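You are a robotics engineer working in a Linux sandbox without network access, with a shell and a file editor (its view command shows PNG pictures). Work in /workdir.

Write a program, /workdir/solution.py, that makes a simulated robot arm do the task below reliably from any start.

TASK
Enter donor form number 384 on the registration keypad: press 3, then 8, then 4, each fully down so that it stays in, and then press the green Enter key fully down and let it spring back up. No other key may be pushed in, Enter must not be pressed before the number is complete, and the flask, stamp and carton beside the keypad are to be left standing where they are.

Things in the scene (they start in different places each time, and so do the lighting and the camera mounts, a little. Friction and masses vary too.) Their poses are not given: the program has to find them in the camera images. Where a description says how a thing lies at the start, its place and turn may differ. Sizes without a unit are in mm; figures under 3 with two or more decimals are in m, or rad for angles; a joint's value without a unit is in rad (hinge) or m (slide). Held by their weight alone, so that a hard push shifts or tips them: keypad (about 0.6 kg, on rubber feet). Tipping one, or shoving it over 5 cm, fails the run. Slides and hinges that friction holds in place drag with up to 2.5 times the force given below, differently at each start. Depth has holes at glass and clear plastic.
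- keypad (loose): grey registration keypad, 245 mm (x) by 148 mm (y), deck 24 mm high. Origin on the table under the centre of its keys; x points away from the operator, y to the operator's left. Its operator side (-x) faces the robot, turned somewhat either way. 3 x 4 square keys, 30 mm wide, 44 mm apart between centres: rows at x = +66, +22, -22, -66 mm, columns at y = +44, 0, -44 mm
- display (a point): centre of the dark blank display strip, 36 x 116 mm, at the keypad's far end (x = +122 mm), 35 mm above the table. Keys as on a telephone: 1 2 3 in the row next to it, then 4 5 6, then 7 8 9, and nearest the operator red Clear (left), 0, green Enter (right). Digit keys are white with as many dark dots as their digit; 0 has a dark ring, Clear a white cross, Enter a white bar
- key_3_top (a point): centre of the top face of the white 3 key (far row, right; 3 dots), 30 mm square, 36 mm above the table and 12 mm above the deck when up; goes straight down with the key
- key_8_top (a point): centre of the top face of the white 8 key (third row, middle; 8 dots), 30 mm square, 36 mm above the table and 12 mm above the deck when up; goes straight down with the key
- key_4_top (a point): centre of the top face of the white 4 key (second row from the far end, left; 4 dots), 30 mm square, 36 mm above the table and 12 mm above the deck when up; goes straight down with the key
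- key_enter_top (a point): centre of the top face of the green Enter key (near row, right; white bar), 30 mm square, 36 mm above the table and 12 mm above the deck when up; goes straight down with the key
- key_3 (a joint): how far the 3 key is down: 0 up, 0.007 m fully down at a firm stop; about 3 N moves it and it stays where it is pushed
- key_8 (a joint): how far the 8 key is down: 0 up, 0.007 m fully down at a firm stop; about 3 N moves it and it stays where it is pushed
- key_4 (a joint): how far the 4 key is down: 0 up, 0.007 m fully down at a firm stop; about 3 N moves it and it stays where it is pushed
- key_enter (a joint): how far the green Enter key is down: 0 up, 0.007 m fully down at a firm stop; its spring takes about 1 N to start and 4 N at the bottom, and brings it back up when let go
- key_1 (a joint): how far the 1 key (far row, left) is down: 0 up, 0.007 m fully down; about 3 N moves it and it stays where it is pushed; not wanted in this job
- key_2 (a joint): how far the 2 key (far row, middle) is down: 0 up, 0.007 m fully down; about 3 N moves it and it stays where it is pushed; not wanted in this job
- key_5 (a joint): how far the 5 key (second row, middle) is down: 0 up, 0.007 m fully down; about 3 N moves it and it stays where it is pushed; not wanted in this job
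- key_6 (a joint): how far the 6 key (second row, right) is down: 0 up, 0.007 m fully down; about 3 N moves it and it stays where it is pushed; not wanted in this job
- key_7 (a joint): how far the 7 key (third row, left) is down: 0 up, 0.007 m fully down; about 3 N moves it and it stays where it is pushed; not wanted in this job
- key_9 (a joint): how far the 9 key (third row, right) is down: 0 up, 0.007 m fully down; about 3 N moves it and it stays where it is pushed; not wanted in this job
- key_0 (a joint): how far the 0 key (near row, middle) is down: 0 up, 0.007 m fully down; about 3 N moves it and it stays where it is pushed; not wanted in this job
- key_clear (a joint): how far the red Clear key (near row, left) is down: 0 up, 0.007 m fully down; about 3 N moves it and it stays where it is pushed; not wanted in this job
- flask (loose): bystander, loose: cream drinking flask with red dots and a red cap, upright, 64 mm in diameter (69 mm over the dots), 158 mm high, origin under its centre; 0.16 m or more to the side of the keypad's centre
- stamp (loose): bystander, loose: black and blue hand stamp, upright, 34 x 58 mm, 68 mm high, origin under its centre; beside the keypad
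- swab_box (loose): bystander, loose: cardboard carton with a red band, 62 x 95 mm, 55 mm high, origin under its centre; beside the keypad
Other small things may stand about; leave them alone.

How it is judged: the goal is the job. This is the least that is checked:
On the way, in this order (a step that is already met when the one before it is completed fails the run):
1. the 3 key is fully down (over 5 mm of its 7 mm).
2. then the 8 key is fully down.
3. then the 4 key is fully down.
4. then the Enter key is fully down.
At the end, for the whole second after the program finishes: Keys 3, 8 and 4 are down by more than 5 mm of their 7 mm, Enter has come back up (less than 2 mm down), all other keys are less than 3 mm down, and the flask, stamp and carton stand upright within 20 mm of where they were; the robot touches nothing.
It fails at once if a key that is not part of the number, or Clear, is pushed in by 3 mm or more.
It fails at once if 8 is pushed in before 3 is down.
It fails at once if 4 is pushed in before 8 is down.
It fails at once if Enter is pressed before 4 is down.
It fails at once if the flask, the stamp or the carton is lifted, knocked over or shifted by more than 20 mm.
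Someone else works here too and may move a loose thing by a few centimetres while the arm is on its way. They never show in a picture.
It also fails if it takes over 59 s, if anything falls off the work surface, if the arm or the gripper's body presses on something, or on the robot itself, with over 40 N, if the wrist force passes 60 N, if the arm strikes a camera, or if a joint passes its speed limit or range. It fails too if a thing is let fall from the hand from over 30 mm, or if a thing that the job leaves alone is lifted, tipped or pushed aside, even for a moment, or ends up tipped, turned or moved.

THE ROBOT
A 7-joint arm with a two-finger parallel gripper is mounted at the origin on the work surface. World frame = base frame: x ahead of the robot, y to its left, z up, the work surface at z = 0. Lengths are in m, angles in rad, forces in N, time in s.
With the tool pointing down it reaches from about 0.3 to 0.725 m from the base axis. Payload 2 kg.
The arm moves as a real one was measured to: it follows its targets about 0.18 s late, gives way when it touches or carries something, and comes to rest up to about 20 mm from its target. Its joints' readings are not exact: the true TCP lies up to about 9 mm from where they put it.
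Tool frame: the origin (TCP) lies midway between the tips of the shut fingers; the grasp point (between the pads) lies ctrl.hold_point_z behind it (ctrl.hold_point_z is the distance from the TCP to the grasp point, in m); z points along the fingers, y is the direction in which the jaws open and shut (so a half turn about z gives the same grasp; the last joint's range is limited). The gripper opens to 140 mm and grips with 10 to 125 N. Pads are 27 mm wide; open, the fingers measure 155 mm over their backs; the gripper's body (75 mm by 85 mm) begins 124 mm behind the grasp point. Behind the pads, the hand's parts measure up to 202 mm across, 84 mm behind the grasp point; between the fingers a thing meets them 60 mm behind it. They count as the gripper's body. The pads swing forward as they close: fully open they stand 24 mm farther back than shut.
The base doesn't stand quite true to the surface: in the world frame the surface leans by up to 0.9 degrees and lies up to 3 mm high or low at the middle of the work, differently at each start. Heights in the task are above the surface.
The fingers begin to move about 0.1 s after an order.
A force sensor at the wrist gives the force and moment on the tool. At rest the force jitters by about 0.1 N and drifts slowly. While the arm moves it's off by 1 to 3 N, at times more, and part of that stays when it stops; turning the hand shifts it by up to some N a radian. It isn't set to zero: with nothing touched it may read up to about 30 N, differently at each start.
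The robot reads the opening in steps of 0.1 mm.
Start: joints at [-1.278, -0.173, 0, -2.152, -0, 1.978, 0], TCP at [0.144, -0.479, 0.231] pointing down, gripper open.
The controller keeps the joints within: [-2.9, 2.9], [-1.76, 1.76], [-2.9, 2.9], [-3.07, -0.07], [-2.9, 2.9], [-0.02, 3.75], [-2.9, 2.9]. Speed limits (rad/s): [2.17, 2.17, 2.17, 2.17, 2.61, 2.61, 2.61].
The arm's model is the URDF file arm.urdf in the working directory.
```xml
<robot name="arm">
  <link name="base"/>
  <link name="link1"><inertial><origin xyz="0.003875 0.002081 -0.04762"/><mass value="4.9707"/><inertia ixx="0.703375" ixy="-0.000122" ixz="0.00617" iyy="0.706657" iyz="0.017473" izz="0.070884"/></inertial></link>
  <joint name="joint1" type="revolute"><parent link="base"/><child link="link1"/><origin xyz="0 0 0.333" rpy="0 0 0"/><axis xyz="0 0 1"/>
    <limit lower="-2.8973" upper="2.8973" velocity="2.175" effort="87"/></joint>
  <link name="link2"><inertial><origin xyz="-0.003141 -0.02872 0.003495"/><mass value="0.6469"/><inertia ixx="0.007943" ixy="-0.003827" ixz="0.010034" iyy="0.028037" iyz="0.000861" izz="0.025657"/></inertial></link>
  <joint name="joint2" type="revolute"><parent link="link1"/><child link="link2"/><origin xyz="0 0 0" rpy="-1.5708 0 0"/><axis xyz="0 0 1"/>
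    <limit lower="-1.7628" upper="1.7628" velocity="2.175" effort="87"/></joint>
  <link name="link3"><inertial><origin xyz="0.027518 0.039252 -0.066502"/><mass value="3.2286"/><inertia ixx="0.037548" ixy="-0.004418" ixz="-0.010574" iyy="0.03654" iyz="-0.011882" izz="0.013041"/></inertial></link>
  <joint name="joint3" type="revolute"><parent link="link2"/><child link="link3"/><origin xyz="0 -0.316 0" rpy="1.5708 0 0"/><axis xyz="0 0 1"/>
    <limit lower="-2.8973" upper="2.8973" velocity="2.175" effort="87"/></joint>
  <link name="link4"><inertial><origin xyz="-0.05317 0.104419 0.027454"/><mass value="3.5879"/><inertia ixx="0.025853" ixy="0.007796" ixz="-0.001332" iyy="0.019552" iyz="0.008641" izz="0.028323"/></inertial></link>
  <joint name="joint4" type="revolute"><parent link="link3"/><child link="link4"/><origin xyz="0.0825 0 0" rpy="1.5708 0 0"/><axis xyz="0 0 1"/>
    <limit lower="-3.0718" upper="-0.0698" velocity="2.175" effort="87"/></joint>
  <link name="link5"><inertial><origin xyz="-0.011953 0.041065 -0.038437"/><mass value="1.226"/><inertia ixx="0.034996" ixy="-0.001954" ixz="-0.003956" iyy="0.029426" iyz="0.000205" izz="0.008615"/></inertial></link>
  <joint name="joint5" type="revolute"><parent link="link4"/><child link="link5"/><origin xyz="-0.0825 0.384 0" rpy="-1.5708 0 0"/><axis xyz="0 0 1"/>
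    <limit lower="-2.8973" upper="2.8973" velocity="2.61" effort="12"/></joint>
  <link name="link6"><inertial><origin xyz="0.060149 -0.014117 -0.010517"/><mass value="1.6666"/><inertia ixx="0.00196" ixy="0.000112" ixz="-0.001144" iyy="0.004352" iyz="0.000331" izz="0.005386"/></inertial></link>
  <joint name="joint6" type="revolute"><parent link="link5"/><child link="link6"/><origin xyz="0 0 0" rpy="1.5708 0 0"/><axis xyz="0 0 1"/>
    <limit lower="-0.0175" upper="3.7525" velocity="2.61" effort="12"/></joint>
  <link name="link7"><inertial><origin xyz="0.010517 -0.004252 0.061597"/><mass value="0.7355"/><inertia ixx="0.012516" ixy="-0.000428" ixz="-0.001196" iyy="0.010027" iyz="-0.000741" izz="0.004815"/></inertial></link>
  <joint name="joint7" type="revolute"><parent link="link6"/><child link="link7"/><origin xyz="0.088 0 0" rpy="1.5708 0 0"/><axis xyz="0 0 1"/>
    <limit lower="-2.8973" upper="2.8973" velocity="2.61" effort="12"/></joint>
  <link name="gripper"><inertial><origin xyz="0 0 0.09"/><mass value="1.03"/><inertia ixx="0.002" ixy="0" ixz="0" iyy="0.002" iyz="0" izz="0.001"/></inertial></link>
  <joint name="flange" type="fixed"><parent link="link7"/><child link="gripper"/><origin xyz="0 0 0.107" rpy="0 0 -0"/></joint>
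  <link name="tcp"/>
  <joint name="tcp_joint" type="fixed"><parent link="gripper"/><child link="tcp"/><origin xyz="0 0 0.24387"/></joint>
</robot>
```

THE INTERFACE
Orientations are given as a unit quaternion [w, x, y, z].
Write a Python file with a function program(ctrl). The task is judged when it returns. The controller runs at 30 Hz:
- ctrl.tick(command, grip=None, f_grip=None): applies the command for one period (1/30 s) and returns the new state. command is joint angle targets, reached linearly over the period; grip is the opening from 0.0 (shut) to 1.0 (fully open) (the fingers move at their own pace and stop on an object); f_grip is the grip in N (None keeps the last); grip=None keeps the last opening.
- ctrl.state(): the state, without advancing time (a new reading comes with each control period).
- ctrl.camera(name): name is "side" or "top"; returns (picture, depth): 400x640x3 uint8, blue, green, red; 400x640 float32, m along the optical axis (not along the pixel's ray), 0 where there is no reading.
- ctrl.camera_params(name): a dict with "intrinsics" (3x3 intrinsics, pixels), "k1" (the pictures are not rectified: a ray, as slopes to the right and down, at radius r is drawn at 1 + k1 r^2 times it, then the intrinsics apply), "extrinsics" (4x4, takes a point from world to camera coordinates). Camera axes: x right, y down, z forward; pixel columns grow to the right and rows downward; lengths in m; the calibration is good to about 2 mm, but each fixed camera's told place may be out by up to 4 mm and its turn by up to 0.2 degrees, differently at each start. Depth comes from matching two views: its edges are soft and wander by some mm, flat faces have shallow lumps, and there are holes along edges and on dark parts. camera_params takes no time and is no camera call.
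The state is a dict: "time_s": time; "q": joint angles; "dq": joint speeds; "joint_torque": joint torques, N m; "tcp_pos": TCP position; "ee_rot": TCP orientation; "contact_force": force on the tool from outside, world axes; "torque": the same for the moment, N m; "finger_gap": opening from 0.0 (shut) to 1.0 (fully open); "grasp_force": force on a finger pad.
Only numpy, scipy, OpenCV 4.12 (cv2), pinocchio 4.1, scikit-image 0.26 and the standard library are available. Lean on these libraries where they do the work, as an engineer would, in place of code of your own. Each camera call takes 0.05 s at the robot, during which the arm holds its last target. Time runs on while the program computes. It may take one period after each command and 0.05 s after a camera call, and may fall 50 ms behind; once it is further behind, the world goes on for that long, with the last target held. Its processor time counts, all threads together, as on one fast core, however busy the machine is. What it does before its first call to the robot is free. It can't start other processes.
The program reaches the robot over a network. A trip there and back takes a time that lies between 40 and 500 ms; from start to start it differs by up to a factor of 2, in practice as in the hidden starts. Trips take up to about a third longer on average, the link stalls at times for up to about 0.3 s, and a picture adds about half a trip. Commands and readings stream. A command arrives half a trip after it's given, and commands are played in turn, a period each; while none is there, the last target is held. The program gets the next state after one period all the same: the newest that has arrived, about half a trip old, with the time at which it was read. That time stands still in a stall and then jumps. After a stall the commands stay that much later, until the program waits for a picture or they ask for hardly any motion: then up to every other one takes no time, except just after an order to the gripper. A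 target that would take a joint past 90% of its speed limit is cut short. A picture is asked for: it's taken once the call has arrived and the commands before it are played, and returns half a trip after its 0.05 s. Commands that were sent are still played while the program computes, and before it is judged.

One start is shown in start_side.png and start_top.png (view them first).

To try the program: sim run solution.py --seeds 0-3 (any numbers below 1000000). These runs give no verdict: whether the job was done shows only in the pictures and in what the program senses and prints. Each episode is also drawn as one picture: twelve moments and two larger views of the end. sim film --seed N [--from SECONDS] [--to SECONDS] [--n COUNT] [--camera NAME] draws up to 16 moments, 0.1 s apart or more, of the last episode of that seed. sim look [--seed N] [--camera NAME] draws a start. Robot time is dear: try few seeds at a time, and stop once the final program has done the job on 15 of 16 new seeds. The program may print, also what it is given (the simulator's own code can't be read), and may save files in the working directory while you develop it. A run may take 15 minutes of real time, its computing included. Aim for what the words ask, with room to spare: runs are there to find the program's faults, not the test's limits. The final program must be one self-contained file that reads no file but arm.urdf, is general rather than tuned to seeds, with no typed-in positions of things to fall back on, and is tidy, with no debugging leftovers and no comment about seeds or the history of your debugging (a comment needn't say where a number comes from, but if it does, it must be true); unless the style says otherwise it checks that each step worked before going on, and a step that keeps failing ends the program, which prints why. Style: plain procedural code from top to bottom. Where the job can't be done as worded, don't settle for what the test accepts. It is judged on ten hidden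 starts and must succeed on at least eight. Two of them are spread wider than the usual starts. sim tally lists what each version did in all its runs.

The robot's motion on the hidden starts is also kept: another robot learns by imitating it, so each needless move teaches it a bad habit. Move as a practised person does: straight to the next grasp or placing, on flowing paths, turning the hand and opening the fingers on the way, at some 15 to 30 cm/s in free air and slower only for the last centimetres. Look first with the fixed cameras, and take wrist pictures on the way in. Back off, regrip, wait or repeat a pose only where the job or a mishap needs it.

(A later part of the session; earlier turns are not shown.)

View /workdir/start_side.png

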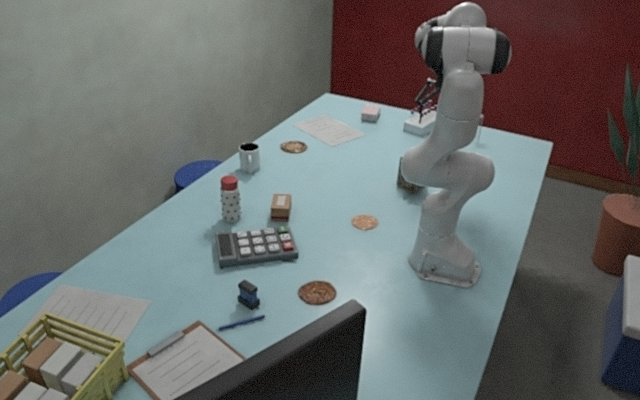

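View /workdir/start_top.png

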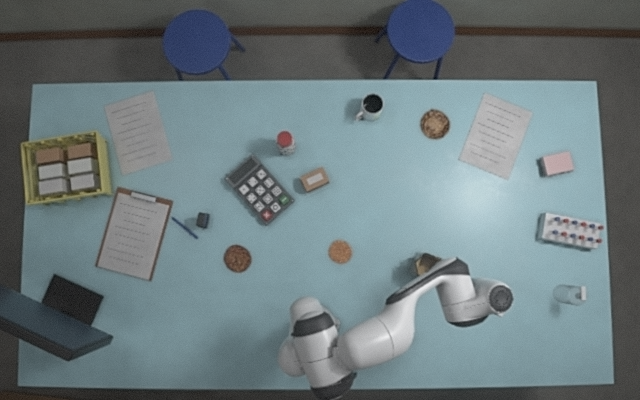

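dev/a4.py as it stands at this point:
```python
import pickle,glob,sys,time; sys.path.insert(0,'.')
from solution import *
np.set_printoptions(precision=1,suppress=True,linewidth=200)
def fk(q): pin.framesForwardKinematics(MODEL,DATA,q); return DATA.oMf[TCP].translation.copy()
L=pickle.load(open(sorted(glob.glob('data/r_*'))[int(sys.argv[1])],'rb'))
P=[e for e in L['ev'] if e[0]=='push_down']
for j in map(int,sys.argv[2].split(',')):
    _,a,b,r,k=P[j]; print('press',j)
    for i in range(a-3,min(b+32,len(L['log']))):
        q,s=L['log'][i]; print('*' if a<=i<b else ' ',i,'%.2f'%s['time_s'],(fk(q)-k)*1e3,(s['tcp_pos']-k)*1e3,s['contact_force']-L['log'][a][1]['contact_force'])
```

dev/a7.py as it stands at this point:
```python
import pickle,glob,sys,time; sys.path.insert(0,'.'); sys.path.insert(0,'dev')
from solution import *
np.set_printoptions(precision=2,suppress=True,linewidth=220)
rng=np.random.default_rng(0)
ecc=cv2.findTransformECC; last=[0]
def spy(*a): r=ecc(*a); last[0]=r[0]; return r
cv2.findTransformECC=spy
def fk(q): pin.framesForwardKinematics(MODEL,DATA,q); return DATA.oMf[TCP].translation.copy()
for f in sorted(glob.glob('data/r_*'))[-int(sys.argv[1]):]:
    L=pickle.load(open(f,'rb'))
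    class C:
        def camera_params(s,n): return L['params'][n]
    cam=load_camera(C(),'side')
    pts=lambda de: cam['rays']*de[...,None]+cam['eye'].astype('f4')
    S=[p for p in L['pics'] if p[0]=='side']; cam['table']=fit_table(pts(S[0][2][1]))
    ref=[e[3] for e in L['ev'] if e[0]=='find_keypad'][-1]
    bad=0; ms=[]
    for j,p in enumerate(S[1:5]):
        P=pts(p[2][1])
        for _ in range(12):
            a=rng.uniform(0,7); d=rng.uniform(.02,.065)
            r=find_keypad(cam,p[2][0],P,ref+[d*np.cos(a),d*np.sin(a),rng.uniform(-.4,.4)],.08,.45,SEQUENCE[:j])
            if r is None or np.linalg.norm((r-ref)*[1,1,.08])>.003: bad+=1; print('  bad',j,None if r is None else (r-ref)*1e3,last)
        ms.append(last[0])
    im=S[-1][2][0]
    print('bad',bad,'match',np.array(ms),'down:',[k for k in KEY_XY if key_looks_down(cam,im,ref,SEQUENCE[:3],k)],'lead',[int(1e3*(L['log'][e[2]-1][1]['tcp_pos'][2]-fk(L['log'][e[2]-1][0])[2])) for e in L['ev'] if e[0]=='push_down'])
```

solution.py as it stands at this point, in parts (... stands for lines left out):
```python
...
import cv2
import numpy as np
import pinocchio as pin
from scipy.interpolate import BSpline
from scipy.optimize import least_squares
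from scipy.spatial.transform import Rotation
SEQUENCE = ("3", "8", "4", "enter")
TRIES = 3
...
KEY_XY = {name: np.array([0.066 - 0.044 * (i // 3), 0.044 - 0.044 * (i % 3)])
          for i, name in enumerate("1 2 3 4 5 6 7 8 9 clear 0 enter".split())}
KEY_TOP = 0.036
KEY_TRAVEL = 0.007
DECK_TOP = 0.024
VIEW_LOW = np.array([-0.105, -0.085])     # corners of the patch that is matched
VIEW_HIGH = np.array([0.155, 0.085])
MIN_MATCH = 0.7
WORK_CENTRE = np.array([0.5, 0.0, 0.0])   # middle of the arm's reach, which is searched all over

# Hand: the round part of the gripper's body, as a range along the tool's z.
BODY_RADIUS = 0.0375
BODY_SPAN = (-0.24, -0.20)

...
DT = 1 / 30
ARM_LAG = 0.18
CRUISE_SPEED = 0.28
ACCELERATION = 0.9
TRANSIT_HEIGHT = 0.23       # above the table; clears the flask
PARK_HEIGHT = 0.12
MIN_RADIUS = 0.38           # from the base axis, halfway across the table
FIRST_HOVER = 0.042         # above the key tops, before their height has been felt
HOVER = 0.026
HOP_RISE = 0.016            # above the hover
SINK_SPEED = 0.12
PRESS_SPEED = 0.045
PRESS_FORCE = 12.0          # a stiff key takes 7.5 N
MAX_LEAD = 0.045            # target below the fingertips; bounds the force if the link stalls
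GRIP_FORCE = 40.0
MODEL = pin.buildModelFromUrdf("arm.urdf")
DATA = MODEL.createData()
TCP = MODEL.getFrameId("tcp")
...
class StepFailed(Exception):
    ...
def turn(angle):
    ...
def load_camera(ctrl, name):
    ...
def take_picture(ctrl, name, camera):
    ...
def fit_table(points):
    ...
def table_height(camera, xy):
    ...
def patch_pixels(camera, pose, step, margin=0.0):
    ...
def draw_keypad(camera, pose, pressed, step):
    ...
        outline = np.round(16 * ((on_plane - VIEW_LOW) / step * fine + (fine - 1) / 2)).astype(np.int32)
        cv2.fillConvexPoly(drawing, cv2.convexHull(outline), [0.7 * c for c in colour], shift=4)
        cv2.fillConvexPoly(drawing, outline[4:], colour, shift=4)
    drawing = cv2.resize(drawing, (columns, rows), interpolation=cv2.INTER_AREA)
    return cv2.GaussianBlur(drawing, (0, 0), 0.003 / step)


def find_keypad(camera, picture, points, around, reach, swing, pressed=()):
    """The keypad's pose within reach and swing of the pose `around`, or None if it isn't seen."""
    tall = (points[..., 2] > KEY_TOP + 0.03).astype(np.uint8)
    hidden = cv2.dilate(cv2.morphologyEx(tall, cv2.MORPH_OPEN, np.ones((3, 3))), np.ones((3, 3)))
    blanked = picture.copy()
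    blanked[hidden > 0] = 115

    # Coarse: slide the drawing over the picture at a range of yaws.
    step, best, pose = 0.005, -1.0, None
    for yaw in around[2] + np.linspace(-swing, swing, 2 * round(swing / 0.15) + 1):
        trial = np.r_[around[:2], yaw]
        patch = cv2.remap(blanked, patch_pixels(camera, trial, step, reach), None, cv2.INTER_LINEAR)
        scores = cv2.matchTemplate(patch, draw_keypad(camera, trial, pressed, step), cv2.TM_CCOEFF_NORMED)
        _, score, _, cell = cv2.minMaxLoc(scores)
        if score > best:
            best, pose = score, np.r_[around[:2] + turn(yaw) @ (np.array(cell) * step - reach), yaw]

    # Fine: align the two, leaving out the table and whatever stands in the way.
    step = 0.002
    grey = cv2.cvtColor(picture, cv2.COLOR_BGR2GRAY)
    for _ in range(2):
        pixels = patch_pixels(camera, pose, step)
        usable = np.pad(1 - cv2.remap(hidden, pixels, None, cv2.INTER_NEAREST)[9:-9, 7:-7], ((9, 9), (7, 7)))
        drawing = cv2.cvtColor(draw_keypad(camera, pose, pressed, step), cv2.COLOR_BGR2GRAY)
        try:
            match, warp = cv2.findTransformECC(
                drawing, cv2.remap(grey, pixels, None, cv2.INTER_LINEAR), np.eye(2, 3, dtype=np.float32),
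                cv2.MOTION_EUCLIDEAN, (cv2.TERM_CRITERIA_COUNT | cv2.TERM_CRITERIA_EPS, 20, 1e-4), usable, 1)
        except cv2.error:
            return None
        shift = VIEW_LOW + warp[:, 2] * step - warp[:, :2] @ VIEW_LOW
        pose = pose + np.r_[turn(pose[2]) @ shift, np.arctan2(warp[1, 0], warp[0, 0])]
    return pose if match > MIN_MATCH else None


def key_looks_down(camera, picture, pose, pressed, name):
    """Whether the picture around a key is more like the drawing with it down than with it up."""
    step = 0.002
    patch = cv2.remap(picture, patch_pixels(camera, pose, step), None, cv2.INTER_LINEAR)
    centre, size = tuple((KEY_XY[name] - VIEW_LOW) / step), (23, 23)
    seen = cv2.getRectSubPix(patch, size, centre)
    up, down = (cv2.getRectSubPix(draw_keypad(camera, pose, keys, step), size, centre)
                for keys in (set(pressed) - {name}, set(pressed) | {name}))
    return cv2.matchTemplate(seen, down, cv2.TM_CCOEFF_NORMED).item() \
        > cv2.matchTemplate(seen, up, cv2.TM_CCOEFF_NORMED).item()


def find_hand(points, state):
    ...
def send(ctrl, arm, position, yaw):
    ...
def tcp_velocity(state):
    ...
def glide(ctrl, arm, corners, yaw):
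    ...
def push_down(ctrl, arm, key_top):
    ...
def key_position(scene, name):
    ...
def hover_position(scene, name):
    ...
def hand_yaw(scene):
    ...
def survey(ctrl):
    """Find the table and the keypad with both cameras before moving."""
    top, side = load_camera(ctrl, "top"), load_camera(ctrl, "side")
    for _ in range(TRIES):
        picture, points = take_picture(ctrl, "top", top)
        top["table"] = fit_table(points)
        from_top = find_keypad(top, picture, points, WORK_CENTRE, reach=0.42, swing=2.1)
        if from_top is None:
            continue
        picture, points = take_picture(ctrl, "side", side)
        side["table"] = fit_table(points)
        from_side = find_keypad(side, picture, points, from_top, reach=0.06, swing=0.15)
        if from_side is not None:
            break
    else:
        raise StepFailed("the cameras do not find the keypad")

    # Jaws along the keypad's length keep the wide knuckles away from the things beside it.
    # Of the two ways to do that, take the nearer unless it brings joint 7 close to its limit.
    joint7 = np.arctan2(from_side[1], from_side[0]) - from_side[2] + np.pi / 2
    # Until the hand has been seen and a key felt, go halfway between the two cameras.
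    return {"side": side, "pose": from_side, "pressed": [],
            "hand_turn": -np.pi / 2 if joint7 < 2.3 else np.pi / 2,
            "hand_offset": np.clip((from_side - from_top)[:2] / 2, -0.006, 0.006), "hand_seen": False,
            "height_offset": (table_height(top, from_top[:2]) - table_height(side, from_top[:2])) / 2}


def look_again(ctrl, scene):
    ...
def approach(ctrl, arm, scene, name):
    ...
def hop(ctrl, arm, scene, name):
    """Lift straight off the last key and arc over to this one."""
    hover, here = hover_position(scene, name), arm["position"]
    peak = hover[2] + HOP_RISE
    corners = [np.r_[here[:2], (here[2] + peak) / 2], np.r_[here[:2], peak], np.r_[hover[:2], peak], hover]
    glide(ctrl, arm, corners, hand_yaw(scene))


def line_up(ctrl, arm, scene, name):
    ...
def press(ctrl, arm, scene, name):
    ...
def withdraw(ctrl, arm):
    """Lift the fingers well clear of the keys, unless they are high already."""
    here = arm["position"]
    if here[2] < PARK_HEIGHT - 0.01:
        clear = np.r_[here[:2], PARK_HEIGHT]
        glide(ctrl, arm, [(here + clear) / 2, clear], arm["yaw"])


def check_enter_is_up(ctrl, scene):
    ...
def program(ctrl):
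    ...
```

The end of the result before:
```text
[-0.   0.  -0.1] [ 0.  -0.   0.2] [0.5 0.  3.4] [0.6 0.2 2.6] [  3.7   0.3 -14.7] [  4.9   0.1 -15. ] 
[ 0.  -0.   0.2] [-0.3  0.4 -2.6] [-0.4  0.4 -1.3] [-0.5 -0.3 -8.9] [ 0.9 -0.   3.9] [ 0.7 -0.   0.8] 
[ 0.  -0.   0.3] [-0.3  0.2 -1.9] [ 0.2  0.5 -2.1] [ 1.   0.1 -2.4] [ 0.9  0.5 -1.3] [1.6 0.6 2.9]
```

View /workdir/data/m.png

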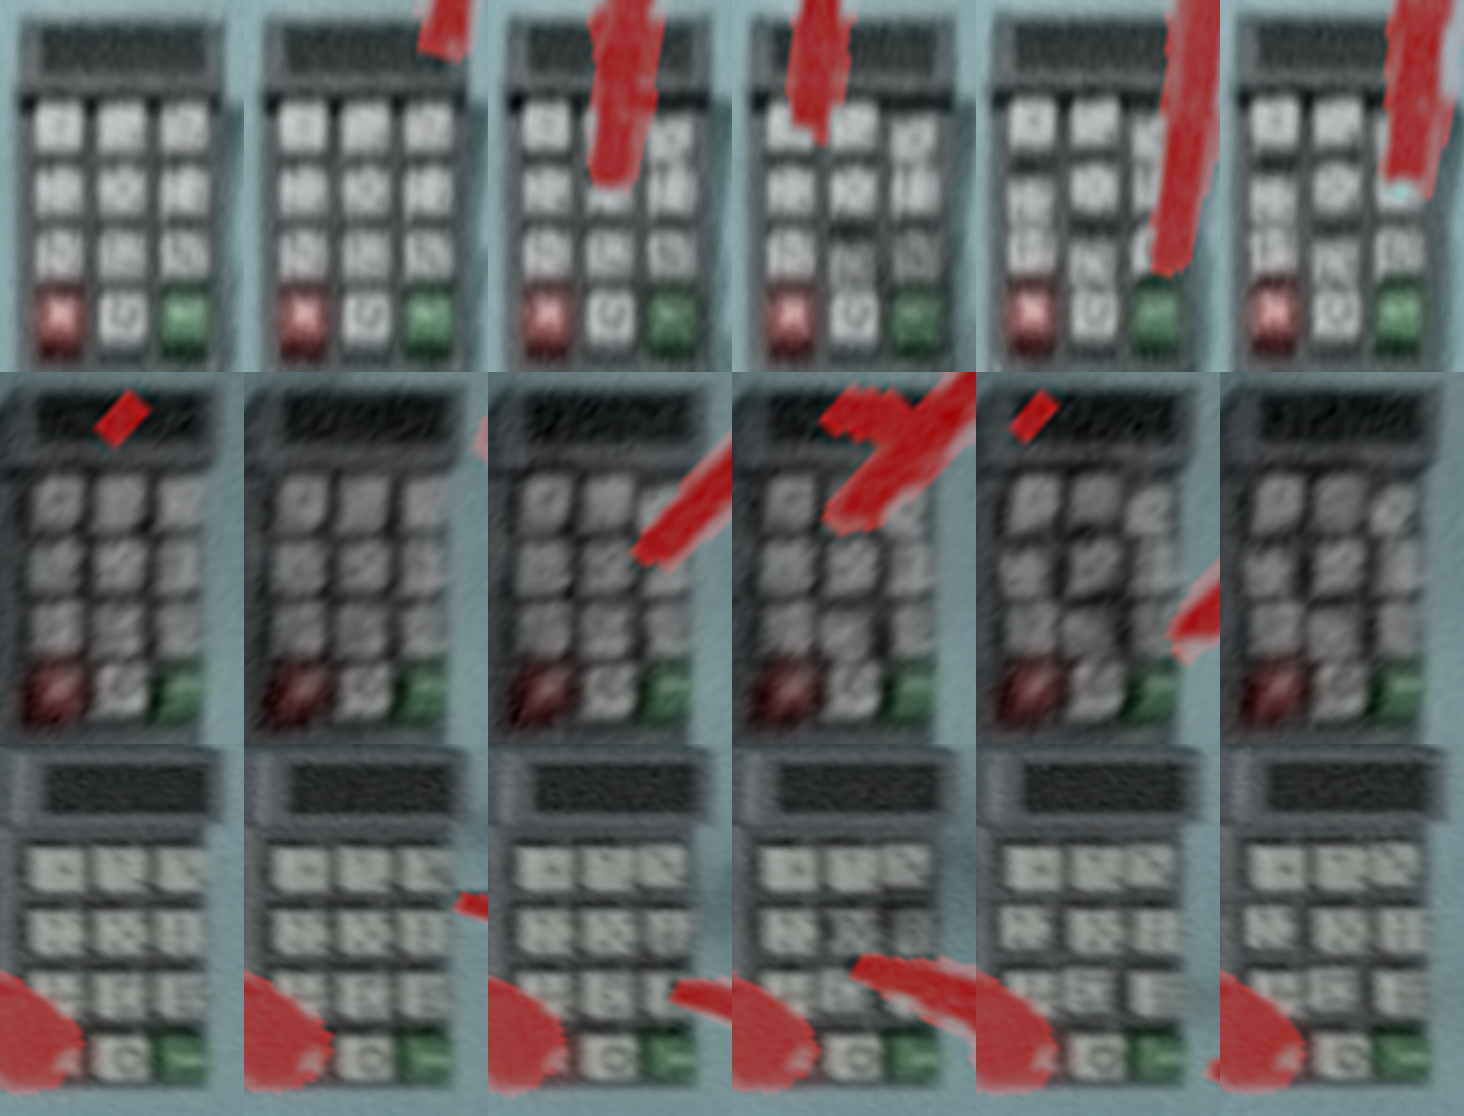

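```bash
cd /workdir; python dev/a4.py 2 2 | sed -n 18,75p;  python dev/a4.py 5 2 | sed -n 25,70p
```

```text
* 227 9.25 [ 8.6 -1.2  5.1] [-7.6  1.7 10.8] [-0.5 -0.  -1.2]
* 228 9.28 [ 9.4 -1.4  5.1] [-7.6  1.6  9.3] [-0.1 -0.5 -0.7]
* 229 9.32 [10.1 -1.5  4.6] [-7.6  1.4  7.7] [-0.2 -0.6 -0.4]
* 230 9.35 [10.8 -1.5  3.8] [-7.4  1.2  6.2] [-0.3 -0.3 -0.9]
* 231 9.38 [11.4 -1.5  2.6] [-7.2  1.   4.7] [-0.7  0.1 -0.3]
* 232 9.42 [11.4 -1.5  0.7] [-6.7  0.8  3.4] [-0.9 -0.1 -1. ]
* 233 9.45 [11.4 -1.5 -0.8] [-6.1  0.6  2.3] [-1.4 -0.3 -0.7]
* 234 9.48 [11.4 -1.5 -2.3] [-5.3  0.4  1.5] [-0.7 -0.9 -0.4]
* 235 9.52 [11.4 -1.5 -3.8] [-4.5  0.2  0.9] [-5.1  0.   3.1]
* 236 9.55 [11.4 -1.5 -5.3] [-3.8  0.1  0.5] [-3.4  0.5  3.6]
* 237 9.58 [11.4 -1.5 -6.8] [-3.3  0.1  0.5] [-3.4  0.3  3.2]
* 238 9.62 [11.4 -1.5 -8.3] [-3.   0.1  0.4] [-3.2  0.5  3.7]
* 239 9.65 [11.4 -1.5 -9.8] [-2.7  0.   0.4] [-3.4  0.   4. ]
* 240 9.68 [ 11.4  -1.5 -11.3] [-2.7  0.   0.2] [-3.3  0.1  4. ]
* 241 9.72 [ 11.4  -1.5 -12.8] [-2.8  0.  -0.1] [-2.6  0.   3.9]
* 242 9.75 [ 11.4  -1.5 -14.3] [-2.8  0.  -0.5] [-2.3  0.1  3.7]
* 243 9.78 [ 11.4  -1.5 -15.8] [-2.9  0.  -1. ] [-2.3  0.5  3.4]
* 244 9.82 [ 11.4  -1.5 -17.3] [-2.9  0.  -1.7] [-1.9 -0.1  3.9]
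* 245 9.85 [ 11.4  -1.5 -18.8] [-2.9  0.  -2.4] [-1.2  0.6  3.9]
* 246 9.88 [ 11.4  -1.5 -20.3] [-2.9  0.  -3.3] [-1.1  0.2  4. ]
* 247 9.92 [ 11.4  -1.5 -21.8] [-2.9  0.  -4.3] [-1.3  0.2  4.1]
* 248 9.95 [ 11.4  -1.5 -23.3] [-2.8  0.  -5.5] [-1.4  0.2  4.6]
* 249 9.98 [ 11.4  -1.5 -24.8] [-2.7  0.  -6.6] [-6.   0.1 21.6]
* 250 10.02 [ 11.4  -1.5 -25.3] [-2.3  0.1 -6.3] [-3.2  0.7  8.4]
* 251 10.05 [ 11.4  -1.5 -26.8] [-2.2  0.1 -6.3] [-3.  -0.2 10. ]
* 252 10.08 [ 11.4  -1.5 -28.3] [-2.2  0.1 -6.3] [-3.4 -0.  10. ]
* 253 10.12 [ 11.4  -1.5 -29.8] [-2.2  0.1 -6.4] [-3.6 -0.1 10.8]
* 254 10.15 [ 11.4  -1.5 -31.3] [-2.2  0.  -6.4] [-3.9 -0.2 11.5]
* 255 10.18 [ 11.4  -1.5 -31.8] [-2.2  0.  -6.4] [-4.  -0.1 12.1]
  256 10.43 [ 11.4  -1.5 -31.8] [-2.3  0.  -6.6] [-4.9 -0.3 15.6]
  257 10.46 [ 11.4  -1.5 -31.4] [-2.2  0.  -6.6] [-5.  -0.5 15.6]
  258 10.49 [ 11.4  -1.5 -30.3] [-2.2  0.  -6.6] [-4.9 -0.3 15.6]
  259 10.53 [ 11.4  -1.5 -28.4] [-2.2  0.  -6.6] [-4.9 -0.4 15.6]
  260 10.56 [ 11.4  -1.5 -25.1] [-2.2  0.  -6.6] [-5.  -0.2 15.7]
  261 10.59 [ 11.4  -1.5 -20.5] [-2.2  0.  -6.6] [-4.9 -0.1 15.7]
  262 10.62 [ 11.4  -1.5 -14.5] [-2.2  0.  -6.6] [-4.9 -0.2 15.7]
  263 10.66 [11.4 -1.5 -7.2] [-2.2  0.  -6.6] [-4.8 -0.4 15.7]
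  264 10.69 [11.4 -1.5  1.1] [-2.2  0.  -6.6] [-5.  -0.3 15.5]
  265 10.72 [11.4 -1.5 10. ] [-2.2  0.1 -6.5] [-5.5 -0.4 14.8]
  266 10.76 [11.4 -1.5 19.1] [-2.1  0.1 -6.4] [-5.9 -0.6 13.7]
  267 10.79 [10.3 -1.4 28.2] [-2.   0.1 -6.4] [-6.3 -0.6 12.3]
  268 10.82 [ 3.4 -1.  34.2] [-1.8  0.1 -6.2] [-6.4 -0.5  9.9]
  269 10.86 [-5.3 -0.5 37.5] [-1.5  0.1 -6. ] [-4.3 -0.4  4.4]
  270 10.89 [-14.3  -0.   39.5] [-1.   0.2 -5.5] [-0.9  0.1 -1.3]
  271 10.93 [-23.5   0.5  40.7] [ 0.1  0.2 -4.7] [-0.5 -0.  -1.7]
  272 10.96 [-32.7   1.   41.5] [ 2.1  0.4 -3.1] [-0.4  0.3 -3.1]
  273 10.99 [-41.9   1.5  42. ] [ 4.5  0.6 -0.7] [ 2.1  0.6 -1.7]
  274 11.03 [-51.2   2.1  42.2] [6.4 0.8 2.4] [ 2.8  0.8 -0.9]
  275 11.06 [-60.4   2.6  42.2] [7.3 0.9 6.1] [ 1.   1.1 -1.3]
  276 11.09 [-69.7   3.1  42. ] [ 7.2  0.8 10.1] [ 1.8  0.  -2. ]
  277 11.12 [-78.9   3.7  41.7] [ 6.   0.7 14.2] [ 0.7  0.6 -1.7]
  278 11.16 [-88.1   4.2  41. ] [ 3.5  0.6 18.2] [ 1.5 -0.  -0.8]
  279 11.19 [-96.9   4.7  40.1] [-0.6  0.5 21.7] [0.8 0.8 0.8]
  280 11.22 [-105.     5.2   38.7] [-6.5  0.4 24.8] [-0.5 -0.9  0.4]
  281 11.26 [-112.1    5.6   36.9] [-13.9   0.4  27.3] [ 0.3 -1.1  2.5]
  282 11.29 [-117.7    5.9   34.6] [-22.6   0.6  29.3] [-0.9 -1.3  0.6]
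  283 11.32 [-121.5    6.1   32. ] [-32.2   0.8  30.9] [ 0.1 -1.4  0.4]
  284 11.36 [-123.5    6.2   29.5] [-42.3   1.2  32.1] [-0.1  0.6  0.3]
* 245 9.94 [10.5  5.2 -1.8] [-4.8 -2.5  1.6] [-0.7  0.4 -0.7]
* 246 9.97 [10.5  5.2 -3.3] [-4.2 -2.3  1.1] [-0.6  0.3 -0. ]
* 247 10.01 [10.5  5.2 -4.8] [-3.3 -1.9  0.6] [-2.9 -1.1  2.7]
* 248 10.04 [10.5  5.2 -6.3] [-2.8 -1.7  0.3] [-2.9 -0.9  3.1]
* 249 10.07 [10.5  5.2 -7.8] [-2.5 -1.5  0.1] [-2.5 -1.   3. ]
* 250 10.10 [10.5  5.2 -9.3] [-2.4 -1.5 -0.1] [-2.6 -0.6  3.2]
* 251 10.14 [ 10.5   5.2 -10.8] [-2.5 -1.5 -0.6] [-1.7 -0.2  2.8]
* 252 10.18 [ 10.5   5.2 -12.3] [-2.6 -1.6 -1.1] [-1.7 -0.   3.1]
* 253 10.21 [ 10.5   5.2 -13.8] [-2.5 -1.6 -1.5] [-1.6 -0.1  3. ]
* 254 10.24 [ 10.5   5.2 -15.3] [-2.6 -1.6 -2.1] [-1.6 -0.3  2.7]
* 255 10.28 [ 10.5   5.2 -16.8] [-2.6 -1.6 -2.8] [-1.7 -0.3  2.4]
* 256 10.31 [ 10.5   5.2 -18.3] [-2.5 -1.6 -3.7] [-1.7  0.5  3.2]
* 257 10.34 [ 10.5   5.2 -19.8] [-2.5 -1.6 -4.7] [-2.   0.6  3.9]
* 258 10.38 [ 10.5   5.2 -21.3] [-2.5 -1.6 -5.9] [-2.3  0.2  3.2]
* 259 10.41 [ 10.5   5.2 -22.8] [-2.2 -1.4 -6.5] [-7.2 -2.2 16.5]
* 260 10.44 [ 10.5   5.2 -23.3] [-2.  -1.3 -6.3] [-3.3 -0.5  9. ]
* 261 10.47 [ 10.5   5.2 -24.8] [-2.  -1.3 -6.4] [-3.6 -0.9  9.3]
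* 262 10.51 [ 10.5   5.2 -26.3] [-2.  -1.3 -6.4] [-3.9 -1.1  9.7]
* 263 10.53 [ 10.5   5.2 -27.8] [-2.  -1.3 -6.4] [-3.8 -0.9 10.3]
* 264 10.57 [ 10.5   5.2 -29.3] [-2.1 -1.4 -6.4] [-4.  -1.1 11.1]
* 265 10.60 [ 10.5   5.2 -30.8] [-2.1 -1.4 -6.5] [-4.  -1.1 11.6]
* 266 10.63 [ 10.5   5.2 -32.3] [-2.1 -1.4 -6.5] [-4.  -1.1 11.9]
* 267 10.67 [ 10.5   5.2 -32.8] [-2.1 -1.4 -6.5] [-4.2 -1.1 12.6]
  268 10.92 [ 10.5   5.2 -32.7] [-2.1 -1.4 -6.7] [-5.3 -1.8 17.1]
  269 10.95 [ 10.5   5.2 -32.3] [-2.1 -1.4 -6.7] [-5.2 -1.9 17.1]
  270 10.97 [ 10.5   5.2 -31.3] [-2.1 -1.4 -6.7] [-5.2 -1.7 17. ]
  271 11.01 [ 10.5   5.2 -29.3] [-2.1 -1.4 -6.7] [-5.2 -2.  16.9]
  272 11.05 [ 10.5   5.2 -26.1] [-2.1 -1.4 -6.7] [-5.2 -2.  17.2]
  273 11.07 [ 10.5   5.2 -21.4] [-2.1 -1.4 -6.7] [-5.2 -1.8 17.1]
  274 11.12 [ 10.5   5.2 -15.3] [-2.1 -1.4 -6.7] [-5.2 -2.  17.2]
  275 11.15 [10.5  5.2 -8. ] [-2.1 -1.4 -6.7] [-5.3 -1.9 16.9]
  276 11.18 [10.5  5.2  0.3] [-2.1 -1.4 -6.7] [-5.4 -1.9 17. ]
  277 11.22 [10.5  5.2  9.2] [-2.  -1.3 -6.6] [-5.5 -2.1 16.1]
  278 11.25 [10.5  5.2 18.4] [-1.9 -1.3 -6.6] [-6.1 -2.2 15.1]
  279 11.28 [ 9.6  4.8 27.6] [-1.8 -1.3 -6.5] [-6.6 -2.4 13.2]
  280 11.32 [ 3.4  2.3 33.9] [-1.7 -1.2 -6.3] [-6.3 -2.3 10.3]
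  281 11.35 [-4.6 -1.  37.3] [-1.6 -1.1 -6.1] [-4.2 -1.4  5. ]
  282 11.38 [-13.   -4.5  39.3] [-1.1 -0.9 -5.6] [-0.4  1.  -1.2]
  283 11.42 [-21.5  -8.   40.6] [ 0.2 -0.4 -4.6] [-1.4  0.3 -1. ]
  284 11.44 [-30.1 -11.5  41.4] [ 1.7  0.3 -3.3] [-1.2  0.2 -1.5]
  285 11.48 [-38.7 -15.   41.9] [4.6 1.5 0.1] [-0.2  1.5 -0.8]
  286 11.52 [-47.3 -18.5  42.1] [6.2 2.2 3.5] [ 1.7  1.5 -0.8]
  287 11.54 [-56.  -22.1  42.2] [6.7 2.4 6.4] [ 0.7 -0.4 -0.4]
  288 11.58 [-64.6 -25.6  42. ] [ 6.1  2.2 11.6] [ 2.3  2.4 -0.2]
  289 11.62 [-73.2 -29.1  41.6] [ 4.5  1.5 15.7] [2.4 2.  1.5]
  290 11.64 [-81.7 -32.6  41. ] [ 2.5  0.6 18.7] [2.1 1.4 2. ]
```

```bash
cd /workdir; python - <<'E'
s=open('solution.py').read()
def rep(a,b):
    global s
    assert s.count(a)==1,a
    s=s.replace(a,b)
rep('''    """Lift straight off the last key and arc over to this one."""
    hover, here = hover_position(scene, name), arm["position"]
    peak = hover[2] + HOP_RISE
    corners = [np.r_[here[:2], (here[2] + peak) / 2], np.r_[here[:2], peak], np.r_[hover[:2], peak], hover]
    glide(ctrl, arm, corners, hand_yaw(scene))
''','''    """Unload the last key by way of where the fingertips really are, lift straight up and arc over."""
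    hover, tip = hover_position(scene, name), ctrl.state()["tcp_pos"]
    peak = hover[2] + HOP_RISE
    glide(ctrl, arm, [tip, np.r_[tip[:2], peak], np.r_[hover[:2], peak], hover], hand_yaw(scene))
''')
rep('''    here = arm["position"]
    if here[2] < PARK_HEIGHT - 0.01:
        clear = np.r_[here[:2], PARK_HEIGHT]
        glide(ctrl, arm, [(here + clear) / 2, clear], arm["yaw"])
''','''    tip = ctrl.state()["tcp_pos"]
    if arm["position"][2] < PARK_HEIGHT - 0.01:
        glide(ctrl, arm, [tip, np.r_[tip[:2], PARK_HEIGHT]], arm["yaw"])
''')
open('solution.py','w').write(s)
E
cat > dev/a9.py <<'E'
import pickle,glob,sys,time; sys.path.insert(0,'.'); sys.path.insert(0,'dev')
from solution import *
np.set_printoptions(precision=2,suppress=True,linewidth=220)
def margin(cam,im,P,around,reach,swing,pressed,true):
    tall = (P[..., 2] > KEY_TOP + 0.03).astype(np.uint8)
    hidden = cv2.dilate(cv2.morphologyEx(tall, cv2.MORPH_OPEN, np.ones((3, 3))), np.ones((3, 3)))
    b=im.copy(); b[hidden>0]=115; step=.005; good=bad=-1
    for yaw in around[2] + np.linspace(-swing, swing, 2 * round(swing / 0.15) + 1):
        t=np.r_[around[:2],yaw]
        sc=cv2.matchTemplate(cv2.remap(b,patch_pixels(cam,t,step,reach),None,1),draw_keypad(cam,t,pressed,step),cv2.TM_CCOEFF_NORMED)
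        v,u=np.mgrid[:sc.shape[0],:sc.shape[1]]; xy=(np.dstack([u,v])*step-reach)@turn(yaw).T+around[:2]
        near=(np.linalg.norm(xy-true[:2],axis=2)<.02)&(abs(yaw-true[2])<.2)
        if near.any(): good=max(good,sc[near].max())
        bad=max(bad,sc[~near].max())
    return np.array([good,bad])
for f in sorted(glob.glob('data/r_*'))[-int(sys.argv[1]):]:
    L=pickle.load(open(f,'rb'))
    class C:
        def camera_params(s,n): return L['params'][n]
    poses=[e[3] for e in L['ev'] if e[0]=='find_keypad']
    for j,(p,pose) in enumerate(zip(L['pics'][:6],poses)):
        if j<2:
            cam=load_camera(C(),p[0])
        P=cam['rays']*p[2][1][...,None]+cam['eye'].astype('f4')
        if j<2: cam['table']=fit_table(P)
        print(margin(cam,p[2][0],P,*((WORK_CENTRE,.42,2.1) if j==0 else (pose+[.0025,.0025,.075],.08,.45)),SEQUENCE[:max(0,j-2)],pose),end=' ')
    print()
E
python dev/a9.py 8
```

```text
[0.83 0.5 ] [0.87 0.65] [0.86 0.68] [0.84 0.65] [0.82 0.67] [0.85 0.66] 
[0.75 0.54] [0.77 0.64] [0.76 0.63] [0.75 0.6 ] [0.69 0.53] [0.77 0.58] 
[0.76 0.53] [0.77 0.48] [0.75 0.47] [0.66 0.41] [0.66 0.4 ] [0.7  0.44] 
[0.85 0.55] [0.76 0.54] [0.73 0.54] [0.7  0.55] [0.67 0.52] [0.69 0.51] 
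[0.79 0.5 ] [0.69 0.49] [0.74 0.55] [0.74 0.59] [0.54 0.47] [0.67 0.5 ] 
[0.75 0.5 ] [0.83 0.57] [0.82 0.58] [0.75 0.54] [0.71 0.49] [0.8  0.55] 
[0.83 0.5 ] [0.72 0.52] [0.71 0.51] [0.67 0.5 ] [0.67 0.49] [0.67 0.49] 
[0.85 0.54] [0.81 0.62] [0.78 0.56] [0.73 0.53] [0.69 0.5 ] [0.78 0.55]
```

```bash
cd /workdir; python - <<'E'
s=open('solution.py').read()
a=s.index("def find_keypad("); b=s.index("def key_looks_down(")
s=s[:a]+'''def search_keypad(camera, picture, around, reach, swing, pressed):
    """A rough pose: slide the drawing over the picture at a range of yaws."""
    step, best, pose = 0.005, -np.inf, around
    for yaw in around[2] + np.linspace(-swing, swing, 2 * round(swing / 0.15) + 1):
        trial = np.r_[around[:2], yaw]
        patch = cv2.remap(picture, patch_pixels(camera, trial, step, reach), None, cv2.INTER_LINEAR)
        scores = cv2.matchTemplate(patch, draw_keypad(camera, trial, pressed, step), cv2.TM_CCOEFF_NORMED)
        _, score, _, cell = cv2.minMaxLoc(scores)
        if score > best:
            best, pose = score, np.r_[around[:2] + turn(yaw) @ (np.array(cell) * step - reach), yaw]
    return pose


def align_keypad(camera, picture, hidden, pose, pressed):
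    """Refine a pose, leaving out the patch's rim and the hidden pixels. Returns the correlation and the pose."""
    step, rim = 0.002, 8
    grey = cv2.cvtColor(picture, cv2.COLOR_BGR2GRAY)
    for _ in range(2):
        pixels = patch_pixels(camera, pose, step)
        usable = np.pad(1 - cv2.remap(hidden, pixels, None, cv2.INTER_NEAREST)[rim:-rim, rim:-rim], rim)
        drawing = cv2.cvtColor(draw_keypad(camera, pose, pressed, step), cv2.COLOR_BGR2GRAY)
        try:
            match, warp = cv2.findTransformECC(
                drawing, cv2.remap(grey, pixels, None, cv2.INTER_LINEAR), np.eye(2, 3, dtype=np.float32),
                cv2.MOTION_EUCLIDEAN, (cv2.TERM_CRITERIA_COUNT | cv2.TERM_CRITERIA_EPS, 20, 1e-4), usable, 1)
        except cv2.error:       # the alignment did not converge
            return 0.0, pose
        shift = VIEW_LOW + warp[:, 2] * step - warp[:, :2] @ VIEW_LOW
        pose = pose + np.r_[turn(pose[2]) @ shift, np.arctan2(warp[1, 0], warp[0, 0])]
    return match, pose


def find_keypad(camera, picture, points, around, reach, swing, pressed=()):
    """The keypad's pose within reach and swing of the pose `around`, or None if it isn't seen."""
    tall = (points[..., 2] > KEY_TOP + 0.03).astype(np.uint8)
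    hidden = cv2.dilate(cv2.morphologyEx(tall, cv2.MORPH_OPEN, np.ones((3, 3))), np.ones((3, 3)))
    blanked = picture.copy()
    blanked[hidden > 0] = 115
    starts = [search_keypad(camera, blanked, around, reach, swing, pressed)]
    # With much of the keypad hidden the search could slip by a key, so `around` competes with it.
    if np.linalg.norm(starts[0][:2] - around[:2]) > 0.015:
        starts.append(around)
    match, pose = max((align_keypad(camera, picture, hidden, start, pressed) for start in starts),
                      key=lambda fit: fit[0])
    return pose if match > MIN_MATCH else None


'''+s[b:]
s=s.replace("MIN_MATCH = 0.7","MIN_MATCH = 0.62")
open('solution.py','w').write(s)
E
sed -i 's/BOTTOM=True/BOTTOM=False/' dev/wrap.py
python - <<'E'
s=open('/workdir/dev/a7.py').read()
s=s.replace("r=find_keypad(cam,p[2][0],P,ref+[d*np.cos(a),d*np.sin(a),rng.uniform(-.4,.4)]","dd=[np.r_[turn(ref[2])@v,0] for v in ([.044,0],[-.044,0],[0,.044],[0,-.044])]\n            r=find_keypad(cam,p[2][0],P,ref+(dd[_] if _<4 else [d*np.cos(a),d*np.sin(a),rng.uniform(-.4,.4)])").replace(">.003",">.006")
open('/workdir/dev/a7.py','w').write(s)
E
python dev/a7.py 8
cat > dev/inject.py <<'E'

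_survey=survey; _push=push_down; _n=[0]
def survey(ctrl):
    sc=_survey(ctrl); sc['pose']=sc['pose']+[-.03,.035,.2]; return sc
def push_down(ctrl,arm,k):
    r=_push(ctrl,arm,k); _n[0]+=1
    return None if _n[0]==2 else r
E
cat solution.py dev/inject.py dev/wrap.py > dev/injected.py; sim run dev/injected.py --seeds 10-11 | grep -v drawn; python dev/chk.py 2
```

```text
bad 0 match [0.68 0.92 0.91 0.5 ] down: ['3', '4', '8'] lead [26, 18, 25, 22]
bad 0 match [0.91 0.9  0.85 0.64] down: ['3', '4', '8'] lead [26, 25, 25, 25]
bad 0 match [0.91 0.34 0.33 0.44] down: ['3', '4', '6', '8'] lead [27, 25, 25, 26]
bad 0 match [0.64 0.8  0.37 0.76] down: ['3', '4', '8'] lead [35, 27, 25, 26]
bad 0 match [0.84 0.82 0.8  0.8 ] down: ['3', '4', '8'] lead [23, 21, 25, 16]
bad 0 match [0.92 0.9  0.87 0.93] down: ['3', '4', '8'] lead [26, 25, 26, 25]
bad 0 match [0.84 0.27 0.83 0.46] down: ['3', '4', '8'] lead [26, 22, 24, 25]
bad 0 match [0.92 0.88 0.86 0.92] down: ['3', '4', '8'] lead [28, 24, 26, 25]
seed 10: ran (17.63 s, 0.37 s of it while the program computed)
  peaks (forces smoothed over 0.04 s; joint_speed as a share of its limit): {'wrist_N': 20.66, 'joint_speed': 0.35}
  printed:
    the keypad has moved by 48 mm
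    key 3: down, stop +6.8 mm from the expected height
    key 8: felt no stop
    key 8: down, stop -0.8 mm from the expected height
    key 4: down, stop +0.4 mm from the expected height
    key enter: down, stop -0.9 mm from the expected height
    entered 384
seed 11: ran (18.29 s, 0.28 s of it while the program computed)
  peaks (forces smoothed over 0.04 s; joint_speed as a share of its limit): {'wrist_N': 21.2, 'joint_speed': 0.43}
  printed:
    the keypad has moved by 48 mm
    key 3: down, stop +1.9 mm from the expected height
    key 8: felt no stop
    key 8: down, stop -0.4 mm from the expected height
    key 4: down, stop +0.5 mm from the expected height
    key enter: down, stop -1.0 mm from the expected height
    entered 384
2 run
data/r_1799215164823.pkl pose [ 542.5   15.5 -153.3] lost 0 moves ['10', '1', '0', '2', '1', '1', '1', '0'] hand [-7.1  8.9]
   servo miss [-4.2  2.4] [-0.9  0.1] [-6.4 -0.7] [-5.5  0.2] [-1.  -0.5] ticks [39, 31, 37, 36, 32]
   key depth 1:0.5 2:0.0 3:7.5 4:6.0 5:0.5 6:0.0 7:0.5 8:7.0 9:0.0 clear:0.5 0:0.0 enter:0.0

data/r_1799215171237.pkl pose [ 535.3    0.2 -594.9] lost 0 moves ['9', '1', '0', '1', '1', '1', '3', '0'] hand [-1.1  1.4]
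   servo miss [-0.5  1.5] [-1.   0.3] [-7.8 -0.6] [-2.2 -0.3] [-0.6  0.6] ticks [44, 32, 38, 41, 33]
   key depth 1:1.0 2:0.5 3:6.5 4:6.0 5:0.5 6:0.5 7:1.5 8:5.5 9:0.0 clear:0.0 0:0.0 enter:0.5
```

```bash
cd /workdir; python dev/a4.py -1 2 | sed -n 1,45p;  python dev/a4.py -2 3 | sed -n 1,60p
```

```text
press 2
  224 8.85 [ 0.  -0.7 26.5] [ 1.5 -0.4 -1.2] [-0.1 -0.2 -0.6]
  225 8.88 [ 0.  -0.7 26.1] [ 1.8 -0.4  1.4] [ 1.4 -0.4 -0.8]
  226 8.91 [ 0.  -0.7 26. ] [ 2.1 -0.3  5.7] [-0.5 -0.5 -0.4]
* 227 9.17 [-0.6 -0.7 25. ] [ 6.2 -0.2 23.5] [0. 0. 0.]
* 228 9.20 [-1.  -0.7 23. ] [ 5.8 -0.3 23.2] [ 0.  -0.2  0.5]
* 229 9.23 [-1.4 -0.7 20. ] [ 5.3 -0.3 22.9] [-0.  -0.   0.1]
* 230 9.28 [-1.7 -0.7 16. ] [ 4.8 -0.3 22.5] [-0.3  0.4 -0.1]
* 231 9.31 [-2.  -0.7 12. ] [ 4.4 -0.3 22.3] [-0.3  0.9 -0.1]
* 232 9.33 [-2.2 -0.6  8.2] [ 4.2 -0.3 22.1] [-0.   1.  -0.2]
* 233 9.37 [-2.6 -0.6  5.2] [ 3.9 -0.3 21.9] [-0.3  0.6 -0.1]
* 234 9.40 [-2.8 -0.5  2.7] [ 3.5 -0.3 21.6] [0.2 1.  0. ]
* 235 9.44 [-2.9 -0.5  0.8] [ 2.7 -0.3 21. ] [-0.  1.  1.]
* 236 9.47 [-2.7 -0.4 -0.8] [ 1.6 -0.3 20.2] [ 0.3  0.8 -0.3]
* 237 9.51 [-2.2 -0.4 -2.2] [ 0.2 -0.4 18.9] [ 0.8  0.6 -0.4]
* 238 9.54 [-1.3 -0.4 -2.7] [-1.5 -0.4 17.1] [-0.1  0.3 -0.6]
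* 239 9.57 [-0.3 -0.3 -2.7] [-2.9 -0.4 15.5] [-0.4 -0.1 -0. ]
* 240 9.60 [ 0.7 -0.3 -2.7] [-4.4 -0.5 13.2] [-0.6  1.2  0.4]
* 241 9.64 [ 1.7 -0.2 -2.7] [-5.9 -0.5 10. ] [ 0.4  0.8 -0.4]
* 242 9.67 [ 2.7 -0.2 -2.7] [-6.5 -0.5  8. ] [ 0.4  0.4 -0.9]
* 243 9.71 [ 3.7 -0.1 -2.7] [-7.4 -0.5  4.7] [-0.6  0.3 -1. ]
* 244 9.74 [ 3.7 -0.1 -3.7] [-7.8 -0.6  2.2] [-1.4  1.3 -0.9]
* 245 9.77 [ 3.7 -0.1 -5.2] [-7.9 -0.6  0.5] [-0.3  0.4 -0.4]
* 246 9.80 [ 3.7 -0.1 -6.7] [-8.  -0.6 -1.5] [-0.7 -0.4 -0.5]
* 247 9.84 [ 3.7 -0.1 -8.2] [-8.  -0.6 -3.6] [-0.6  0.1 -0.2]
* 248 9.87 [ 3.7 -0.1 -9.7] [-8.1 -0.6 -4.6] [-0.2  0.7  0.2]
* 249 9.90 [  3.7  -0.1 -11.2] [-8.1 -0.6 -5.7] [-0.9  0.  -0.3]
* 250 9.93 [  3.7  -0.1 -12.7] [-8.  -0.6 -6.5] [-0.9  0.3  0.2]
* 251 9.97 [  3.7  -0.1 -14.2] [-8.  -0.6 -7.1] [-1.6  0.5  3.4]
* 252 10.00 [  3.7  -0.1 -15.7] [-7.8 -0.6 -7.1] [-3.6  0.3  4.6]
* 253 10.03 [  3.7  -0.1 -17.2] [-7.8 -0.6 -7.1] [-3.8  0.1  5.7]
* 254 10.07 [  3.7  -0.1 -18.7] [-7.8 -0.6 -7.1] [-3.7  0.1  5.1]
* 255 10.11 [  3.7  -0.1 -20.2] [-7.8 -0.6 -7.1] [-3.7  0.2  5.4]
* 256 10.13 [  3.7  -0.1 -21.7] [-7.8 -0.6 -7.2] [-3.5  0.2  5.8]
* 257 10.17 [  3.7  -0.1 -23.2] [-7.8 -0.6 -7.2] [-3.7 -0.1  6.9]
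* 258 10.20 [  3.7  -0.1 -24.7] [-7.8 -0.6 -7.2] [-3.8 -0.   7.5]
* 259 10.24 [  3.7  -0.1 -26.2] [-7.8 -0.6 -7.3] [-3.8 -0.1  8.7]
* 260 10.27 [  3.7  -0.1 -27.7] [-7.8 -0.6 -7.3] [-3.7 -0.2  9.3]
* 261 10.31 [  3.7  -0.1 -29.2] [-7.8 -0.6 -7.3] [-4.2 -0.1 10.5]
* 262 10.33 [  3.7  -0.1 -30.7] [-7.8 -0.6 -7.4] [-4.6 -0.  11.2]
* 263 10.38 [  3.7  -0.1 -32.2] [-7.8 -0.6 -7.4] [-4.9 -0.1 12.3]
* 264 10.40 [  3.7  -0.1 -32.7] [-7.8 -0.6 -7.4] [-5.1 -0.2 13.2]
  265 10.43 [  3.6  -0.1 -32.6] [-7.8 -0.6 -7.5] [-5.6  0.  14.3]
  266 10.47 [  3.5  -0.1 -32.2] [-7.8 -0.6 -7.5] [-5.7 -0.1 15. ]
  267 10.50 [  3.   -0.1 -31.3] [-7.7 -0.6 -7.5] [-6.  -0.1 16. ]
press 3
  289 11.08 [ 0.5  1.2 26.5] [-29.7 -23.1  32.8] [-1.  -2.   1.2]
  290 11.12 [ 0.5  1.2 26.1] [-24.2 -18.8  36.8] [ 0.2 -1.2  2.2]
  291 11.15 [ 0.5  1.2 26. ] [-18.9 -14.5  39.4] [ 0.9 -1.3  2.8]
* 292 11.35 [ 0.9  0.7 25. ] [-5.3  0.7 29.9] [0. 0. 0.]
* 293 11.38 [ 1.4  0.4 23. ] [-5.4  0.9 26.9] [-0.3 -0.2 -1.4]
* 294 11.42 [ 1.9  0.2 20. ] [-5.5  0.9 24.2] [-0.7 -0.6 -1.2]
* 295 11.45 [ 2.5  0.2 16. ] [-5.6  0.8 22. ] [ 0.1 -0.6 -2.5]
* 296 11.48 [ 3.2  0.1 13. ] [-5.7  0.8 20.3] [-0.1 -0.9 -1.7]
* 297 11.52 [ 3.8  0.1 10.3] [-5.7  0.8 19. ] [-0.4 -0.8 -1.6]
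* 298 11.55 [ 4.3 -0.   7.2] [-5.6  0.8 18.1] [-0.2  0.2 -1.1]
* 299 11.58 [ 4.8 -0.1  4.4] [-5.6  0.8 17.4] [ 0.2 -1.  -0.4]
* 300 11.62 [ 5.3 -0.1  2.4] [-5.6  0.8 16.6] [ 0.2 -1.3 -0.5]
* 301 11.65 [ 6.  -0.2  1.4] [-5.9  0.8 15.5] [-0.3 -0.4 -0.7]
* 302 11.68 [ 6.7 -0.2  0.9] [-6.3  0.7 14.2] [-1.  -0.8 -0.9]
* 303 11.72 [ 7.6 -0.3  0.9] [-6.7  0.7 12.7] [-1.  -0.4 -0.4]
* 304 11.75 [ 8.5 -0.3  0.9] [-7.   0.6 10.8] [-0.9 -0.2 -0.7]
* 305 11.78 [ 9.3 -0.3  0.9] [-7.1  0.5  8.8] [-0.4  0.6 -0.2]
* 306 11.82 [10.  -0.3  0.5] [-7.   0.4  6.6] [-0.2 -0.  -1.5]
* 307 11.85 [10.7 -0.3 -0.2] [-6.9  0.4  4.4] [-1.  -1.  -1.1]
* 308 11.88 [10.7 -0.3 -1.7] [-6.6  0.3  2.3] [-0.7 -0.5 -1.3]
* 309 11.91 [10.7 -0.3 -3.2] [-6.3  0.2  1. ] [-1.  -0.6 -1.4]
* 310 11.95 [10.7 -0.3 -4.7] [-5.8  0.2 -0.6] [-4.  -0.5  3.5]
* 311 11.98 [10.7 -0.3 -6.2] [-5.7  0.2 -1.4] [-3.5 -0.2  2.8]
* 312 12.02 [10.7 -0.3 -7.7] [-5.6  0.2 -1.9] [-4.6 -0.1  3. ]
* 313 12.05 [10.7 -0.3 -9.2] [-5.7  0.2 -2.2] [-4.2 -0.2  2.8]
* 314 12.08 [ 10.7  -0.3 -10.7] [-5.8  0.2 -2.5] [-3.6  0.1  3.4]
* 315 12.12 [ 10.7  -0.3 -12.2] [-5.8  0.2 -2.6] [-3.6 -0.   3.9]
* 316 12.15 [ 10.7  -0.3 -13.7] [-5.9  0.2 -2.8] [-3.1 -0.1  3.8]
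* 317 12.18 [ 10.7  -0.3 -15.2] [-5.9  0.2 -3.1] [-3.  -0.3  3.6]
* 318 12.22 [ 10.7  -0.3 -16.7] [-6.   0.2 -3.5] [-2.5 -0.7  4. ]
* 319 12.25 [ 10.7  -0.3 -18.2] [-6.   0.1 -4. ] [-2.9 -0.4  3.9]
* 320 12.28 [ 10.7  -0.3 -19.7] [-6.   0.2 -4.6] [-2.7 -0.7  3.6]
* 321 12.32 [ 10.7  -0.3 -21.2] [-6.   0.2 -5.4] [-2.9 -0.9  3.4]
* 322 12.35 [ 10.7  -0.3 -22.7] [-6.   0.2 -6.3] [-2.1  0.1  3.9]
* 323 12.38 [ 10.7  -0.3 -24.2] [-5.5  0.2 -6.6] [-8.1 -0.6 12.9]
* 324 12.42 [ 10.7  -0.3 -24.7] [-5.4  0.2 -6.6] [-5.5 -0.8 11.2]
* 325 12.45 [ 10.7  -0.3 -24.7] [-5.4  0.2 -6.6] [-5.9 -0.8 10.8]
* 326 12.48 [ 10.7  -0.3 -25.7] [-5.4  0.2 -6.6] [-5.8 -0.6 11.4]
* 327 12.52 [ 10.7  -0.3 -25.7] [-5.5  0.2 -6.6] [-5.8 -0.8 12.2]
  328 12.55 [ 10.6  -0.3 -25.7] [-5.5  0.2 -6.7] [-5.8 -0.8 12.8]
  329 12.58 [ 10.4  -0.3 -25.4] [-5.5  0.2 -6.7] [-5.8 -0.7 12.8]
  330 12.62 [  9.7  -0.3 -24.6] [-5.5  0.2 -6.7] [-5.8 -0.9 12.9]
  331 12.65 [  8.5  -0.3 -23. ] [-5.5  0.2 -6.7] [-5.9 -0.7 13.3]
  332 12.68 [  6.6  -0.2 -20.4] [-5.5  0.2 -6.7] [-6.  -0.9 13.5]
  333 12.72 [  4.1  -0.1 -16.6] [-5.5  0.2 -6.7] [-5.8 -0.6 13.5]
  334 12.75 [  1.2  -0.  -11.3] [-5.5  0.2 -6.7] [-6.  -0.8 13.6]
  335 12.78 [-1.6  0.1 -4.6] [-5.5  0.2 -6.7] [-6.  -0.7 13.5]
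  336 12.82 [-3.9  0.1  3.4] [-5.5  0.2 -6.7] [-5.9 -0.8 13.5]
  337 12.85 [-5.2  0.2 12.1] [-5.5  0.2 -6.7] [-5.8 -0.8 13.6]
  338 12.88 [-5.6  0.  21.3] [-5.4  0.2 -6.6] [-5.6 -0.8 11.3]
  339 12.92 [-8.7 -2.3 29.6] [-5.4  0.2 -6.5] [-5.2 -0.7  8.2]
  340 12.95 [-14.5  -6.7  35.2] [-5.4  0.2 -6.3] [-4.  -0.3  4.7]
  341 12.98 [-21.3 -11.9  38.7] [-5.5  0.2 -6. ] [ 0.3 -1.  -1.4]
  342 13.02 [-28.5 -17.4  40.8] [-5.1  0.2 -5.3] [ 0.4 -0.8 -2.2]
  343 13.05 [-35.8 -22.9  42.1] [-4.4  0.3 -3.8] [-1.1 -0.2 -2.8]
  344 13.08 [-43.1 -28.5  42.9] [-3.1  0.3 -1.3] [-0.2  0.4 -2.7]
  345 13.12 [-50.5 -34.1  43.2] [-2.   0.   2.2] [ 0.5  0.2 -1.8]
  346 13.15 [-57.9 -39.7  43.1] [-1.7 -0.8  6.4] [ 0.3  1.2 -2.2]
  347 13.18 [-65.2 -45.3  42.9] [-2.4 -2.5 11. ] [ 1.4  2.  -1.5]
```

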